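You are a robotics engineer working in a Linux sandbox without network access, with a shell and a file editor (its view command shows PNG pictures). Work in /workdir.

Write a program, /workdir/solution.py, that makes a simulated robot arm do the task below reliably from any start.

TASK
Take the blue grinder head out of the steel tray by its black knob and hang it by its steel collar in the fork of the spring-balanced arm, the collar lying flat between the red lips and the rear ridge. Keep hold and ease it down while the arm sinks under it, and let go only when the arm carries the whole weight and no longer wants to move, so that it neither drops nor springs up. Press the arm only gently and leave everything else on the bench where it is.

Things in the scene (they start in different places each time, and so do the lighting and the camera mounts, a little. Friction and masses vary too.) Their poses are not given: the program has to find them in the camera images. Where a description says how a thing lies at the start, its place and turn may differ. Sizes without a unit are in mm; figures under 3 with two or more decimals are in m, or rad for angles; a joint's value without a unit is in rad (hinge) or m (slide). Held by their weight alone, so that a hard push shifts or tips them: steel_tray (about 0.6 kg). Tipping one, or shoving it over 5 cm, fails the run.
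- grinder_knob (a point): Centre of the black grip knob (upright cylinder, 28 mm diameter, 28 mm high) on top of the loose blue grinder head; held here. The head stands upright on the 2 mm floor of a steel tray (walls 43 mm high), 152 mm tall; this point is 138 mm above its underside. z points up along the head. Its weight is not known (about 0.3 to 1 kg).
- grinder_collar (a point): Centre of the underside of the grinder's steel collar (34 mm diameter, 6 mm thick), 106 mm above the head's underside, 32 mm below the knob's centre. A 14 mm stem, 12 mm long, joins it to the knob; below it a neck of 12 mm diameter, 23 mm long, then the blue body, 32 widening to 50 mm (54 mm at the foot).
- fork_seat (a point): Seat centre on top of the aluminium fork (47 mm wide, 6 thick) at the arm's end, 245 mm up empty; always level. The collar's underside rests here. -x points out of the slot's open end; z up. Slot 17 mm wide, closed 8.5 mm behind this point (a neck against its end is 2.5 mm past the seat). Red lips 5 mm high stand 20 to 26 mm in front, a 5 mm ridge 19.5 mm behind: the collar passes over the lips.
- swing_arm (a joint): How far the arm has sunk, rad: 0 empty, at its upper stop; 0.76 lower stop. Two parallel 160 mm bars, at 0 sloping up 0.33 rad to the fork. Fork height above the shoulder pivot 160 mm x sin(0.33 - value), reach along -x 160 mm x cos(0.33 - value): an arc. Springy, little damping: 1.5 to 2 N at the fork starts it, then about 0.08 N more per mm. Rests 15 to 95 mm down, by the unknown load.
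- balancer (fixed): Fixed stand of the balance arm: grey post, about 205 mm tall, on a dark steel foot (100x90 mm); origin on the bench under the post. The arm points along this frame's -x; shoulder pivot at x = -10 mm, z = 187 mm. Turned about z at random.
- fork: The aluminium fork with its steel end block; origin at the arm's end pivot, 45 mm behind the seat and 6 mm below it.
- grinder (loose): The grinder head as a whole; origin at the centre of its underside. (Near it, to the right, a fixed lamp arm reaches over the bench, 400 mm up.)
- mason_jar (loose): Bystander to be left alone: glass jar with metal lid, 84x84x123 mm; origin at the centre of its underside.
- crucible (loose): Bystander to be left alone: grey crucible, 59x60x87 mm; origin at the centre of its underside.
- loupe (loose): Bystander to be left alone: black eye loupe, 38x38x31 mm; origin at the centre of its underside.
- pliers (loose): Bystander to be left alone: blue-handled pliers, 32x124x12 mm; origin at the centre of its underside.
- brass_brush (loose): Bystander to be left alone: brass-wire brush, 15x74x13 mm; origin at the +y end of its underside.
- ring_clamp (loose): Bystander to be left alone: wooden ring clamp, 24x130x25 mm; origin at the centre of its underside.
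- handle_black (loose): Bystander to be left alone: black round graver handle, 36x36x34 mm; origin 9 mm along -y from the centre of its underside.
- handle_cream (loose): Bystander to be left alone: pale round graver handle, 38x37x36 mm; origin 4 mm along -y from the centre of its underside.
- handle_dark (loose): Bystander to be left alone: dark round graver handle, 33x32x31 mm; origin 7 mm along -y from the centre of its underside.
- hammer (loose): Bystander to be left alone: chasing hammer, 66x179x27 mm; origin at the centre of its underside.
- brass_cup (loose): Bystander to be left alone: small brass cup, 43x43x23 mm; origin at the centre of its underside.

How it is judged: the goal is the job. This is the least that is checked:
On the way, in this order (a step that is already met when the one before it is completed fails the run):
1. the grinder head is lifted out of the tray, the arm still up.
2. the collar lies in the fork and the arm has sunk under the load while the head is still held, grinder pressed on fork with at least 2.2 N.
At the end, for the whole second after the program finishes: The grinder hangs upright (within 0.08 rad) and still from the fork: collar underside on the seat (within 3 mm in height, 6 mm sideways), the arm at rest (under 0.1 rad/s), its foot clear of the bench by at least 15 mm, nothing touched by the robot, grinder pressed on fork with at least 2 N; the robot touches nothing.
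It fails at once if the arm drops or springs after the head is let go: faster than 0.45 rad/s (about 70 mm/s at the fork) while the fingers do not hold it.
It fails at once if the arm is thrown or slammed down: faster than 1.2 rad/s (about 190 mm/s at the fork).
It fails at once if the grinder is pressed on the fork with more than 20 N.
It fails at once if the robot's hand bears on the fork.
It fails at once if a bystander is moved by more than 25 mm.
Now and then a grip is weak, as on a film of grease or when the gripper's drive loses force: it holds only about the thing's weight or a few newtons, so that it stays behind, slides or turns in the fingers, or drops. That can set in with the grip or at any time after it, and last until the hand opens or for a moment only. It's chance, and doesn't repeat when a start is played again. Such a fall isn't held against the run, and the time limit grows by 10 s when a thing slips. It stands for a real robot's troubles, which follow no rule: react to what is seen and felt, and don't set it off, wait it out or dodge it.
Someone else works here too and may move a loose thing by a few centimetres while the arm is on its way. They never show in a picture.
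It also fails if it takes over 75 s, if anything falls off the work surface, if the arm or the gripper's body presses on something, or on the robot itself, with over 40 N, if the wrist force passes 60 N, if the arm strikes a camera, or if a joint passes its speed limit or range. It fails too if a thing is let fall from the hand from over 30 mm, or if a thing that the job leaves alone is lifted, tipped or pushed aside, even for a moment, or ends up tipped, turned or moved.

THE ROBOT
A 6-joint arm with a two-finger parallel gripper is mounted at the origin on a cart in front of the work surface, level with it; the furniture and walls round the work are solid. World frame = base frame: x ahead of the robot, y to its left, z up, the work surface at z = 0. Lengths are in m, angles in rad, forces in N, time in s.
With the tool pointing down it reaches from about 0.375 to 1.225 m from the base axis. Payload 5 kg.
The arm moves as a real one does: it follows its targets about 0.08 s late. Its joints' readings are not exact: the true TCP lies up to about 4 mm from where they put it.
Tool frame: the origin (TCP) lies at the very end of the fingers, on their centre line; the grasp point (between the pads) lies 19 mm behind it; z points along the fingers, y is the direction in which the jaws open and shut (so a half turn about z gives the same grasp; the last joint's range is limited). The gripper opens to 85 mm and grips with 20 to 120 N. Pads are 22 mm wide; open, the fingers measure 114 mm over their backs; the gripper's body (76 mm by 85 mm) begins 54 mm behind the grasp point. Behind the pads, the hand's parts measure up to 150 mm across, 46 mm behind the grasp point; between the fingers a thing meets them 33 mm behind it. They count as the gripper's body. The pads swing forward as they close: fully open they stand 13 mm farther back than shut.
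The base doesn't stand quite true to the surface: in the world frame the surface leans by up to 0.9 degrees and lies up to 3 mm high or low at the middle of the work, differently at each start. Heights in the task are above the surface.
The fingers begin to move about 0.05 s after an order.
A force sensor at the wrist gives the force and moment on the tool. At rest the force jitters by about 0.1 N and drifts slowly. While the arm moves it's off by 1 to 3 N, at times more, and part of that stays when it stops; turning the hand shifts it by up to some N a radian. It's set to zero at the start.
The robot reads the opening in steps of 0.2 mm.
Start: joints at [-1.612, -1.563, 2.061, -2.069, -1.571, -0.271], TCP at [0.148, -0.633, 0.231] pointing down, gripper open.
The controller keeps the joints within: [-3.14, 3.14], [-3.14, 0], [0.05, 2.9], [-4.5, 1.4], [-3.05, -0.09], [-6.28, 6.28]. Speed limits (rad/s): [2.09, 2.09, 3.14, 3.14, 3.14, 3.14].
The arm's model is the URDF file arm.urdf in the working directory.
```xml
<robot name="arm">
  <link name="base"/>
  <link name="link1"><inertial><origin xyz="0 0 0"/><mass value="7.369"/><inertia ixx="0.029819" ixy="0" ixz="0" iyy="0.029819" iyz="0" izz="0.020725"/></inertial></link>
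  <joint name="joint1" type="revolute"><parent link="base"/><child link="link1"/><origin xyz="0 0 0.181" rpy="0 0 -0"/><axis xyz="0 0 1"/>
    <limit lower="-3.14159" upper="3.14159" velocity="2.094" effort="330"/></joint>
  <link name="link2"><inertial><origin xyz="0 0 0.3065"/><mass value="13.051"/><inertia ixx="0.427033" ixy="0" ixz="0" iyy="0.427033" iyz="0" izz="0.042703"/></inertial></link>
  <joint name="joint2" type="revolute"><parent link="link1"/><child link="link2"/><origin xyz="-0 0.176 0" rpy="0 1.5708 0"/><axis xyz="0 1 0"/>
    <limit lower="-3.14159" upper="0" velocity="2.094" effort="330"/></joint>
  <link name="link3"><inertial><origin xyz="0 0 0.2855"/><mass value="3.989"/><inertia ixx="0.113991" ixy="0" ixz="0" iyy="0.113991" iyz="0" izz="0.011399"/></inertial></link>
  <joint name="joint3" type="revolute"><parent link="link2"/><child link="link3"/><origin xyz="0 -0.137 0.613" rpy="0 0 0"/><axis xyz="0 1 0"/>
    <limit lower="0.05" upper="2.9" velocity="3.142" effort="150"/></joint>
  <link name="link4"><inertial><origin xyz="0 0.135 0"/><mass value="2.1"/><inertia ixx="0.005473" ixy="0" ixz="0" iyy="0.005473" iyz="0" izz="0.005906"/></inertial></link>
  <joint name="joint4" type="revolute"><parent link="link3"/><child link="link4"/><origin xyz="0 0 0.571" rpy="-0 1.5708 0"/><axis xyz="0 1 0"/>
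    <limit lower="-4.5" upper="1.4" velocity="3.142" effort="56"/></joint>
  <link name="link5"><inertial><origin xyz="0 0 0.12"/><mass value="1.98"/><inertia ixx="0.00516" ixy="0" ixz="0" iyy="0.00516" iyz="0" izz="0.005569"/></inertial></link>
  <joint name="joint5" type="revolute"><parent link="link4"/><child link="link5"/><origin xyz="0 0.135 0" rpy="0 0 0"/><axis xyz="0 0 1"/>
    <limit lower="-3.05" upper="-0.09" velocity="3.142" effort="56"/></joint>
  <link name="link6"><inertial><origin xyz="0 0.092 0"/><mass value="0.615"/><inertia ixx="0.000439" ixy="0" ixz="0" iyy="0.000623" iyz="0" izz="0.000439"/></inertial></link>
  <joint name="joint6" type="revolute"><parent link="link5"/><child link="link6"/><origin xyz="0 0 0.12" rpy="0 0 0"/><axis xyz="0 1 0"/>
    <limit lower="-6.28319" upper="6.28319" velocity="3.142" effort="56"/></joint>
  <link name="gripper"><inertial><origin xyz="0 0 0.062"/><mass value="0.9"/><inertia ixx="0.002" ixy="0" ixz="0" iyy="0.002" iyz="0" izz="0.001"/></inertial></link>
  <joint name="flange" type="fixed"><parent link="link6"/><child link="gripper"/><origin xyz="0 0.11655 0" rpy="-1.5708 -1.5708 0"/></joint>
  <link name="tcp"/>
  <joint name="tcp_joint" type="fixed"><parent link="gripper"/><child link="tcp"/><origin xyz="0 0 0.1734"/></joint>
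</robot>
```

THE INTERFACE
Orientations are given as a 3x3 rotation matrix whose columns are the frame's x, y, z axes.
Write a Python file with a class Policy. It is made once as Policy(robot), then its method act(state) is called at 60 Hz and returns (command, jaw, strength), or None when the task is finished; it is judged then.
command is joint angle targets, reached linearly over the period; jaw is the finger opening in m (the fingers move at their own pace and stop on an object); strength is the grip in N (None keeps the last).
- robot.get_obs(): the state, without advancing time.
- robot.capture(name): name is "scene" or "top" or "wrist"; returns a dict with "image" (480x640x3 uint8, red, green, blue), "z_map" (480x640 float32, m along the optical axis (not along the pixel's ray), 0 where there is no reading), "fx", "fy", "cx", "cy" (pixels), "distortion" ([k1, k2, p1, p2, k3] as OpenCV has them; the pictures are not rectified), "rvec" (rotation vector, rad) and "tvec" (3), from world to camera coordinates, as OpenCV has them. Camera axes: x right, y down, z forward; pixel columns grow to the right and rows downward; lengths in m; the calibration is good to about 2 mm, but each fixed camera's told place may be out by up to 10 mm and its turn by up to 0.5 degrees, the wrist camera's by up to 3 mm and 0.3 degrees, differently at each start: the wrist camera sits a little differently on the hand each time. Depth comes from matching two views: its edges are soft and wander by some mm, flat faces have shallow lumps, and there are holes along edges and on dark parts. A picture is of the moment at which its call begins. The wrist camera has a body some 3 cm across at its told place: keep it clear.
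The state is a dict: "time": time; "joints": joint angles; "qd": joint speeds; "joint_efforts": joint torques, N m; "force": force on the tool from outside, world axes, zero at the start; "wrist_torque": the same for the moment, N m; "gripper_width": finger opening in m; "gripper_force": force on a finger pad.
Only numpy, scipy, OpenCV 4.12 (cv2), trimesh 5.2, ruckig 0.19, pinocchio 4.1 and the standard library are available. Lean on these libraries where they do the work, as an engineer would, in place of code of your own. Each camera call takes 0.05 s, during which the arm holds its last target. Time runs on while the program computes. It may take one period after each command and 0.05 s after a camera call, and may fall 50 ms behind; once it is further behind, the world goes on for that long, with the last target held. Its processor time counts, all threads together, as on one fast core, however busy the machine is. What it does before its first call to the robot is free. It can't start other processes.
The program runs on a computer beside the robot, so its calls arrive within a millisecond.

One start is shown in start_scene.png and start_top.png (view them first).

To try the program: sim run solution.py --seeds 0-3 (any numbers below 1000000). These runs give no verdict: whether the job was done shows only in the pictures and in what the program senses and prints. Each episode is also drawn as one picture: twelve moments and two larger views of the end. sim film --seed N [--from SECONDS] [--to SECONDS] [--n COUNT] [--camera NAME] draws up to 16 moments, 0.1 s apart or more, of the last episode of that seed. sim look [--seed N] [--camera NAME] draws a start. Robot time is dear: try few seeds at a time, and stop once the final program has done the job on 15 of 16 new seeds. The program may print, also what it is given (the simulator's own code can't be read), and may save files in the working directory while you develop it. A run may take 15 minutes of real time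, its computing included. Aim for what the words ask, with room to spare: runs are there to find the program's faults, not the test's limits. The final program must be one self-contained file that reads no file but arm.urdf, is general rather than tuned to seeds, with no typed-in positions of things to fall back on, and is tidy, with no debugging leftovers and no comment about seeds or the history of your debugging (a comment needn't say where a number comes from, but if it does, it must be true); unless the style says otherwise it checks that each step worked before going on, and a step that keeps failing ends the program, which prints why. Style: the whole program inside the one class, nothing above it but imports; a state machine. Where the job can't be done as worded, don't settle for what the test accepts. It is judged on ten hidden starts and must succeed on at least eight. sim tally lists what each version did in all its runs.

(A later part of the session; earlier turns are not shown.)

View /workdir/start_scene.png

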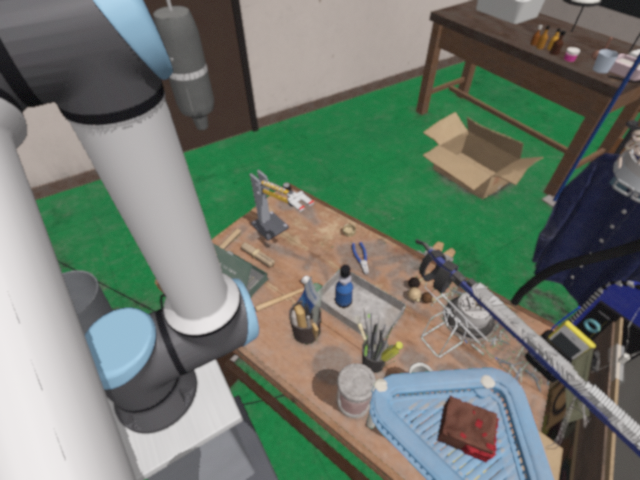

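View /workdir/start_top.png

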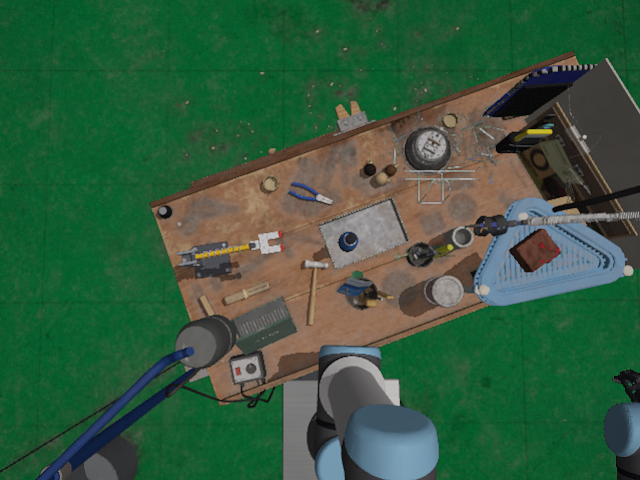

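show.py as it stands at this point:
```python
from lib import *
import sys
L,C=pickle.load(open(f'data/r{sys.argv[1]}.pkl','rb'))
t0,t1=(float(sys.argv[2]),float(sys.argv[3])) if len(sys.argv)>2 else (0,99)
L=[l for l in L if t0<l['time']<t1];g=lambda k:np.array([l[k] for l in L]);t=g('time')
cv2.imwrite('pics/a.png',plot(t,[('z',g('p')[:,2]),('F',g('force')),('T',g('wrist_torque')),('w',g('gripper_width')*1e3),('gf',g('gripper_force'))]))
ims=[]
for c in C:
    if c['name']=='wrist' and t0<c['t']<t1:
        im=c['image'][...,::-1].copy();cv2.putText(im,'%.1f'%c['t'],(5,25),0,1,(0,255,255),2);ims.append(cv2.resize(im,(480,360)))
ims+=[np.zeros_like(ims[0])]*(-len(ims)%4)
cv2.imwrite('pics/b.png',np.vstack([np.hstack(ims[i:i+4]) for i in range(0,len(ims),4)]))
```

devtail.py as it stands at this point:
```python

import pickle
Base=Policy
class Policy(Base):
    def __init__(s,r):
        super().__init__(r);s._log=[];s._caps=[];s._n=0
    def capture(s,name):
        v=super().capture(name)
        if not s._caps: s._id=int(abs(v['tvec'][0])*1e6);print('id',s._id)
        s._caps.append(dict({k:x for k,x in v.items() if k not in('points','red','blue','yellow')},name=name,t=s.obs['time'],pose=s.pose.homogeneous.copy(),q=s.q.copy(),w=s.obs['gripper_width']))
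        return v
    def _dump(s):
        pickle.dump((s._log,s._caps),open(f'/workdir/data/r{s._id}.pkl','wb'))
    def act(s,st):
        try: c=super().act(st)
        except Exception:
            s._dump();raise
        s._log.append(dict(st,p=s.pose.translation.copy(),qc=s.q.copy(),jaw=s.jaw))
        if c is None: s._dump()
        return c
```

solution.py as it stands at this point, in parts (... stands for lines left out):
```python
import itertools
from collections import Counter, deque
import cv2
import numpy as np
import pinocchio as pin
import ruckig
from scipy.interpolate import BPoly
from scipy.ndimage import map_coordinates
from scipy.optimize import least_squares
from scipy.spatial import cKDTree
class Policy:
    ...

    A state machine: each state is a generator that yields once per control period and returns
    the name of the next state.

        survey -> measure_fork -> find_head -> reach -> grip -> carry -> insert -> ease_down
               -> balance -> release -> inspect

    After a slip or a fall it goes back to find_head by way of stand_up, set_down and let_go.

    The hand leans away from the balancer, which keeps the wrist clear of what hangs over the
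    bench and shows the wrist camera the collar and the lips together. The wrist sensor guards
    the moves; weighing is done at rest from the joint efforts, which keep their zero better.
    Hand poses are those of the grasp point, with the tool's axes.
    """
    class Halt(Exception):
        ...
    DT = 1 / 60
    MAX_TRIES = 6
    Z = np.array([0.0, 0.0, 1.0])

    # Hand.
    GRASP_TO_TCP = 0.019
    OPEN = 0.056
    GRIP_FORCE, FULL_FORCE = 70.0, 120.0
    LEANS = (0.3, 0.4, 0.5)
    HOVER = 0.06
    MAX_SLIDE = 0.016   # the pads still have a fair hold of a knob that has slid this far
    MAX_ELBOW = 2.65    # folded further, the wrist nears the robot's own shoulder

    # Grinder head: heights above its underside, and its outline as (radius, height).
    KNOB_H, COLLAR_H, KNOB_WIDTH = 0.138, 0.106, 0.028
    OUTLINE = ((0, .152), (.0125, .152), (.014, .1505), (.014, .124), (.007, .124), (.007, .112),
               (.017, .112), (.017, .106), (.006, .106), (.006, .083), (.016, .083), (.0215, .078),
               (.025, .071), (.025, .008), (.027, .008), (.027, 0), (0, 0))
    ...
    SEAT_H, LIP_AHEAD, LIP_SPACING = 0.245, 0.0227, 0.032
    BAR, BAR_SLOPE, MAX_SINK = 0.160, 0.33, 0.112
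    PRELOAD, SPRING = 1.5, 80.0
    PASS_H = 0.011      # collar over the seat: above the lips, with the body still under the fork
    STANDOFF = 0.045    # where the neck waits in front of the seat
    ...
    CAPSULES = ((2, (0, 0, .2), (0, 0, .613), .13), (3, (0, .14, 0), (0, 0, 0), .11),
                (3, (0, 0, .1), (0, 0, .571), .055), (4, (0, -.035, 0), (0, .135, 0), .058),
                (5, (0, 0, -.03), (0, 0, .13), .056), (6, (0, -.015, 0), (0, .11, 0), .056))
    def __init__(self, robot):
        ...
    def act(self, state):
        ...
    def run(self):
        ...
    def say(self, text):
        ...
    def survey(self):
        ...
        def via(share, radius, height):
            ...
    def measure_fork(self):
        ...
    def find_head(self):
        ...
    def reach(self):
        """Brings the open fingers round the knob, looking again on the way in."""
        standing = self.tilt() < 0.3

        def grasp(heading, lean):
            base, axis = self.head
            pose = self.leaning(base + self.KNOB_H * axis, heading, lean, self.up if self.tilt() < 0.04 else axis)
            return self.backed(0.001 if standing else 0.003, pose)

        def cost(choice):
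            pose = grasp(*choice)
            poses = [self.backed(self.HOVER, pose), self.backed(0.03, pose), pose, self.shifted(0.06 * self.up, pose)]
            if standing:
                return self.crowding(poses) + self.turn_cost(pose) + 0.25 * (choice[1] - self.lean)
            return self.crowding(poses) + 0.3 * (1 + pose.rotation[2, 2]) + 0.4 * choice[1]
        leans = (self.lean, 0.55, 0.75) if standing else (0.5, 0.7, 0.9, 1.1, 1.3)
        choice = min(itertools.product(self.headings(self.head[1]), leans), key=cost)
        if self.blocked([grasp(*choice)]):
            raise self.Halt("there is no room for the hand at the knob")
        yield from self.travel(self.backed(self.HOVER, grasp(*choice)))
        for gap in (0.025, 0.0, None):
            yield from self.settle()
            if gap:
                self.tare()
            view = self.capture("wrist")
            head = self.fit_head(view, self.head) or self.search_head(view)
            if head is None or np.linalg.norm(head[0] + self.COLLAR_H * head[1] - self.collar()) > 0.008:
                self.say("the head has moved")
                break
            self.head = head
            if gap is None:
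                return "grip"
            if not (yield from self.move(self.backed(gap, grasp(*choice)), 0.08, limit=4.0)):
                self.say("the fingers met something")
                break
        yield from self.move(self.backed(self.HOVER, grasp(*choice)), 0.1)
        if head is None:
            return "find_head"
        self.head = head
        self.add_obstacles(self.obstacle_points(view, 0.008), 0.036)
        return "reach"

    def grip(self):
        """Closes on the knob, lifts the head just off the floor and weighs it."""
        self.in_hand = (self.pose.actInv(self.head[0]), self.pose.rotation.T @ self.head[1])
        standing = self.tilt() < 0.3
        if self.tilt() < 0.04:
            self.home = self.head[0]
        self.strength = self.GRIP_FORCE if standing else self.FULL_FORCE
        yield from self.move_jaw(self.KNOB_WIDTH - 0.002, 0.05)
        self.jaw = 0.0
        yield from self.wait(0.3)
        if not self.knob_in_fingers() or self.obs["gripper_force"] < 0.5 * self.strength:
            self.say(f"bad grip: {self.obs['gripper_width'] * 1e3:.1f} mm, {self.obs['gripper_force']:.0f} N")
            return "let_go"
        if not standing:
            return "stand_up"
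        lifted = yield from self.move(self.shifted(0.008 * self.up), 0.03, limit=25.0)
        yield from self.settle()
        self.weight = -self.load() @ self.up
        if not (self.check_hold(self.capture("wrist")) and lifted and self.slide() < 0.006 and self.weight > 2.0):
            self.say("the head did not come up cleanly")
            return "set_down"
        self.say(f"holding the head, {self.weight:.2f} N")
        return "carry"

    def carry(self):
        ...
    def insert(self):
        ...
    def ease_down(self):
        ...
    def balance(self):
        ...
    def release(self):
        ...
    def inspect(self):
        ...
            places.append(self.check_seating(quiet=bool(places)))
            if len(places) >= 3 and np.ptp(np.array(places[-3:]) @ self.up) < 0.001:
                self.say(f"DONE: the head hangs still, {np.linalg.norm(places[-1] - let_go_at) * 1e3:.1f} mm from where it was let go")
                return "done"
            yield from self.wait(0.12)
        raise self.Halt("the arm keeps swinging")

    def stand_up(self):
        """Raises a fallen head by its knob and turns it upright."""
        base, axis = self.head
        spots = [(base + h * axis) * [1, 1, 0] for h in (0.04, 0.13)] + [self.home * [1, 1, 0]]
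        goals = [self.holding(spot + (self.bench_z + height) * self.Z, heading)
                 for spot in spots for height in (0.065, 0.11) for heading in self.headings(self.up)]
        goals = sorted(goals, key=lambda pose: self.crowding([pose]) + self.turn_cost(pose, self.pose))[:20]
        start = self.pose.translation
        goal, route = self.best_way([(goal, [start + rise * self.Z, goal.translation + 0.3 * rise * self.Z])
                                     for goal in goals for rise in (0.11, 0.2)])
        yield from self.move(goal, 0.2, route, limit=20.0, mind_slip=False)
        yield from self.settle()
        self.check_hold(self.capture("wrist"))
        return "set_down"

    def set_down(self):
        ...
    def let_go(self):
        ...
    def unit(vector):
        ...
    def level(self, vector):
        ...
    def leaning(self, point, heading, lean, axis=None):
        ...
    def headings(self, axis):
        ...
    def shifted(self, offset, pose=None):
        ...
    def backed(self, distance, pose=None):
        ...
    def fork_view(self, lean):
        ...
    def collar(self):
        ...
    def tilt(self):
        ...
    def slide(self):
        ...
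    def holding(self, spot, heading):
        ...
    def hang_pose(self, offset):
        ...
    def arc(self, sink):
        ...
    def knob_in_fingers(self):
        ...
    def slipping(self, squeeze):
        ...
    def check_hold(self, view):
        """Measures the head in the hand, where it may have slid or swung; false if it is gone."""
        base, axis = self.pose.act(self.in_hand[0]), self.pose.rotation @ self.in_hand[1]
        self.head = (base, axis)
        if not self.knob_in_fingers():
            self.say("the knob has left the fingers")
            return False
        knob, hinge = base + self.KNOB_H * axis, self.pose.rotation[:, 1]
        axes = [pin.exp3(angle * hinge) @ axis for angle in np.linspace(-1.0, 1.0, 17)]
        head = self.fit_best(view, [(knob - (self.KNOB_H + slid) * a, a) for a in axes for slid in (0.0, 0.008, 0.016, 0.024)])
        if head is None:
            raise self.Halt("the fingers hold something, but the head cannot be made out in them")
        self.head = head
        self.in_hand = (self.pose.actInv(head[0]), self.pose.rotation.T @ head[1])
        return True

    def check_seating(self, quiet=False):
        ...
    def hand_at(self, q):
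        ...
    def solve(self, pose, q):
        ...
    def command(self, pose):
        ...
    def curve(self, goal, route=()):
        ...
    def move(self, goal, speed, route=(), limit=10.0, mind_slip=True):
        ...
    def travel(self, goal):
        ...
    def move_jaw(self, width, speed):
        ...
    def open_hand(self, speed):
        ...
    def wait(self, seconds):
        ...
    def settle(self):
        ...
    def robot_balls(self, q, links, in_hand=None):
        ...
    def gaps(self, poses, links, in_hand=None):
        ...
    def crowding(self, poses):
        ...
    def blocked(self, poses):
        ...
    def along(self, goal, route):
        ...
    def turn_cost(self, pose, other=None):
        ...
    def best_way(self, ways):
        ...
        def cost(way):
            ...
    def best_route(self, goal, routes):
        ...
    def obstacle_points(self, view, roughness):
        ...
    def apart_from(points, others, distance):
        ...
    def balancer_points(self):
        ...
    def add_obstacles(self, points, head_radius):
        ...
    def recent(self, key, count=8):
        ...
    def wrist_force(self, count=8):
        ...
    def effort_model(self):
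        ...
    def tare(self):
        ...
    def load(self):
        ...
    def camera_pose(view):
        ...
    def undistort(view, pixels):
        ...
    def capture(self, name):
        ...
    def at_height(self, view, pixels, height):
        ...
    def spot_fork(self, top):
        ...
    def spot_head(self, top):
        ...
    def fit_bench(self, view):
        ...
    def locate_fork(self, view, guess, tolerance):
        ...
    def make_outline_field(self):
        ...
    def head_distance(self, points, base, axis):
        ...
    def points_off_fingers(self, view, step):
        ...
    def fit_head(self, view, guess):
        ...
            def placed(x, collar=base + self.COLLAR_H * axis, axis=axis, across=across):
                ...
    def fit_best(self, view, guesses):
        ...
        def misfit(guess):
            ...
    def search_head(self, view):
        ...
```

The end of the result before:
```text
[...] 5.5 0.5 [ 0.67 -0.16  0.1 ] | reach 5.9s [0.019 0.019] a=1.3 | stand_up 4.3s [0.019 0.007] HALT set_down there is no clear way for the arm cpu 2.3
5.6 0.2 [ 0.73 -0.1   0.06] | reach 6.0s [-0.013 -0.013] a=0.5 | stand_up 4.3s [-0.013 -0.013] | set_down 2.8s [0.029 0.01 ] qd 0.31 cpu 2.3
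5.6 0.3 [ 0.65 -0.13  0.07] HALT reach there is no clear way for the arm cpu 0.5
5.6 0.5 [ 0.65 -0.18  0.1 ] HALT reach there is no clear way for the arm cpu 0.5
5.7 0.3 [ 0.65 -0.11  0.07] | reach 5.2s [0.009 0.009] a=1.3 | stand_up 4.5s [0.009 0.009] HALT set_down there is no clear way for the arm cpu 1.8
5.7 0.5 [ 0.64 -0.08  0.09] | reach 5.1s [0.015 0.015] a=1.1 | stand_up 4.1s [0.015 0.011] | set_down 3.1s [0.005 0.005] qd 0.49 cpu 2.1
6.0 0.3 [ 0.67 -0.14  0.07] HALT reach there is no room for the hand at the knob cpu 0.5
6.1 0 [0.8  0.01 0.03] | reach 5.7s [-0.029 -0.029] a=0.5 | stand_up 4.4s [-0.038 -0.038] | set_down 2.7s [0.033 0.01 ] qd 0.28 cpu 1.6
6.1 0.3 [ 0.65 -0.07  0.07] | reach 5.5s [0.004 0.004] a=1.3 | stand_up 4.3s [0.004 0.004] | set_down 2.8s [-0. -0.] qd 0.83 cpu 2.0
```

```bash
cd /workdir; cat > edit4.py <<'E'
exec(open('edit.py').read().split("rep('''")[0])
rep("GRIP_FORCE, FULL_FORCE = 70.0, 120.0","LIGHT_FORCE, GRIP_FORCE, FULL_FORCE = 20.0, 70.0, 120.0")
rep("self.GRIP_FORCE if standing else self.FULL_FORCE","self.GRIP_FORCE if standing else self.LIGHT_FORCE")
rep('''            return "stand_up"''','''            return "pivot"''')
rep("by way of stand_up, set_down and let_go.","by way of pivot, stand_up, set_down and let_go.")
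rep("(0.5, 0.7, 0.9, 1.1, 1.3)","(0.7, 0.9, 1.1, 1.3, 1.5, 1.7)")
rep("0.3 * (1 + pose.rotation[2, 2]) + 0.4 * choice[1]","0.5 * abs(pose.rotation[2, 1]) + 0.15 * choice[1]")
rep("np.linspace(-1.0, 1.0, 17)","np.linspace(-1.5, 1.5, 25)")
rep('''    def stand_up(self):
        """Raises a fallen head by its knob and turns it upright."""
''','''    def pivot(self):
        """Raises a fallen head's knob in a light grip, so that the head turns up on its foot."""
        base, axis = self.head
        start, ways = self.pose.translation, []
        for share, lean in itertools.product((0.4, 0.7, 1.0), (0.0, 0.3, 0.55)):
            end = start + share * self.level(base + 0.03 * axis - start)
            end[2] = base[2] + self.KNOB_H - 0.01
            ways.append((self.leaning(end, -axis, lean), [np.r_[start[:2], start[2] + 0.7 * (end[2] - start[2])]]))
        goal, route = min(ways, key=lambda way: self.crowding(self.along(*way))
                          + np.linalg.norm(self.level(way[0].translation - base)) + 0.1 * abs(way[0].rotation[2, 0] + 0.3))
        if self.blocked(self.along(goal, route)):
            raise self.Halt("there is no room to raise the head")
        yield from self.move(goal, 0.12, route, limit=15.0, mind_slip=False)
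        self.strength = self.FULL_FORCE
        yield from self.settle()
        if not self.check_hold(self.capture("wrist")):
            return "let_go"
        self.say(f"raised the head to a tilt of {self.tilt():.2f} rad; the knob has slid {self.slide() * 1e3:.0f} mm")
        return "stand_up"

    def stand_up(self):
        """Lifts a tilted head clear and turns it upright."""
''')
rep("for goal in goals for rise in (0.11, 0.2)])","for goal in goals for rise in (0.04, 0.11)])")
open('solution.py','w').write(s)
E
python3 edit4.py
python3 - <<'E'
s=open('/workdir/devtail.py').read()
s=s.replace("        if c is None: s._dump()\n","        if c is None: s._dump()\n")
open('/workdir/devtail.py','w').write(s)
E
sed -i 's/^ANGLES.*/ANGLES={84849:2.0,93314:-1.0,74386:1.5,70149:1.2}/' tiptail.py
cat solution.py devtail.py tiptail.py > tip.py; sim run tip.py --seeds 1,16
```

```text
seed 1: ran (64.38 s, 1.2 s of it while the program computed)
  peaks (forces smoothed over 0.04 s; joint_speed as a share of its limit): {'wrist_N': 8.13, 'joint_speed': 0.6}
  printed:
    id 84849
      4.0 s  fork seat at [0.4997 0.1384 0.2475]
      6.8 s  head at [ 0.5756 -0.0759  0.0043], tilted 0.01 rad
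     15.7 s  tipped
     17.9 s  head at [ 0.562  -0.0589  0.0301], tilted 1.29 rad
     27.7 s  raised the head to a tilt of 0.47 rad; the knob has slid 3 mm
     40.4 s  head at [ 0.5665 -0.0621  0.0041], tilted 0.00 rad
     46.9 s  holding the head, 7.09 N
     60.0 s  balanced, -0.00 N left on the hand
     60.0 s  collar 0.2 mm beside and -0.6 mm above the seat, tilt 0.001 rad, fork 68.6 mm down
     62.6 s  collar 0.2 mm beside and -0.4 mm above the seat, tilt 0.001 rad, fork 68.5 mm down
     63.0 s  DONE: the head hangs still, 0.2 mm from where it was let go
seed 16: ran (30.97 s, 0.82 s of it while the program computed)
  peaks (forces smoothed over 0.04 s; joint_speed as a share of its limit): {'wrist_N': 4.42, 'joint_speed': 0.28}
  printed:
    id 74386
      4.0 s  fork seat at [0.4291 0.199  0.2499]
      8.1 s  head at [ 0.5453 -0.0486  0.0093], tilted 0.01 rad
     16.8 s  tipped
     19.1 s  head at [ 0.5544 -0.0347  0.0351], tilted 1.36 rad
     27.3 s  raised the head to a tilt of 0.57 rad; the knob has slid 2 mm
     29.5 s  STOPPED in set_down: there is no clear way for the arm
seed 1 drawn, picture: /workdir/pics/film_19_1.png
seed 16 drawn, picture: /workdir/pics/film_19_16.png
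2 run
```

View /workdir/pics/film_19_16.png

```bash
cd /workdir; python3 show.py 84849 17 64
```

View /workdir/pics/a.png

View /workdir/pics/b.png

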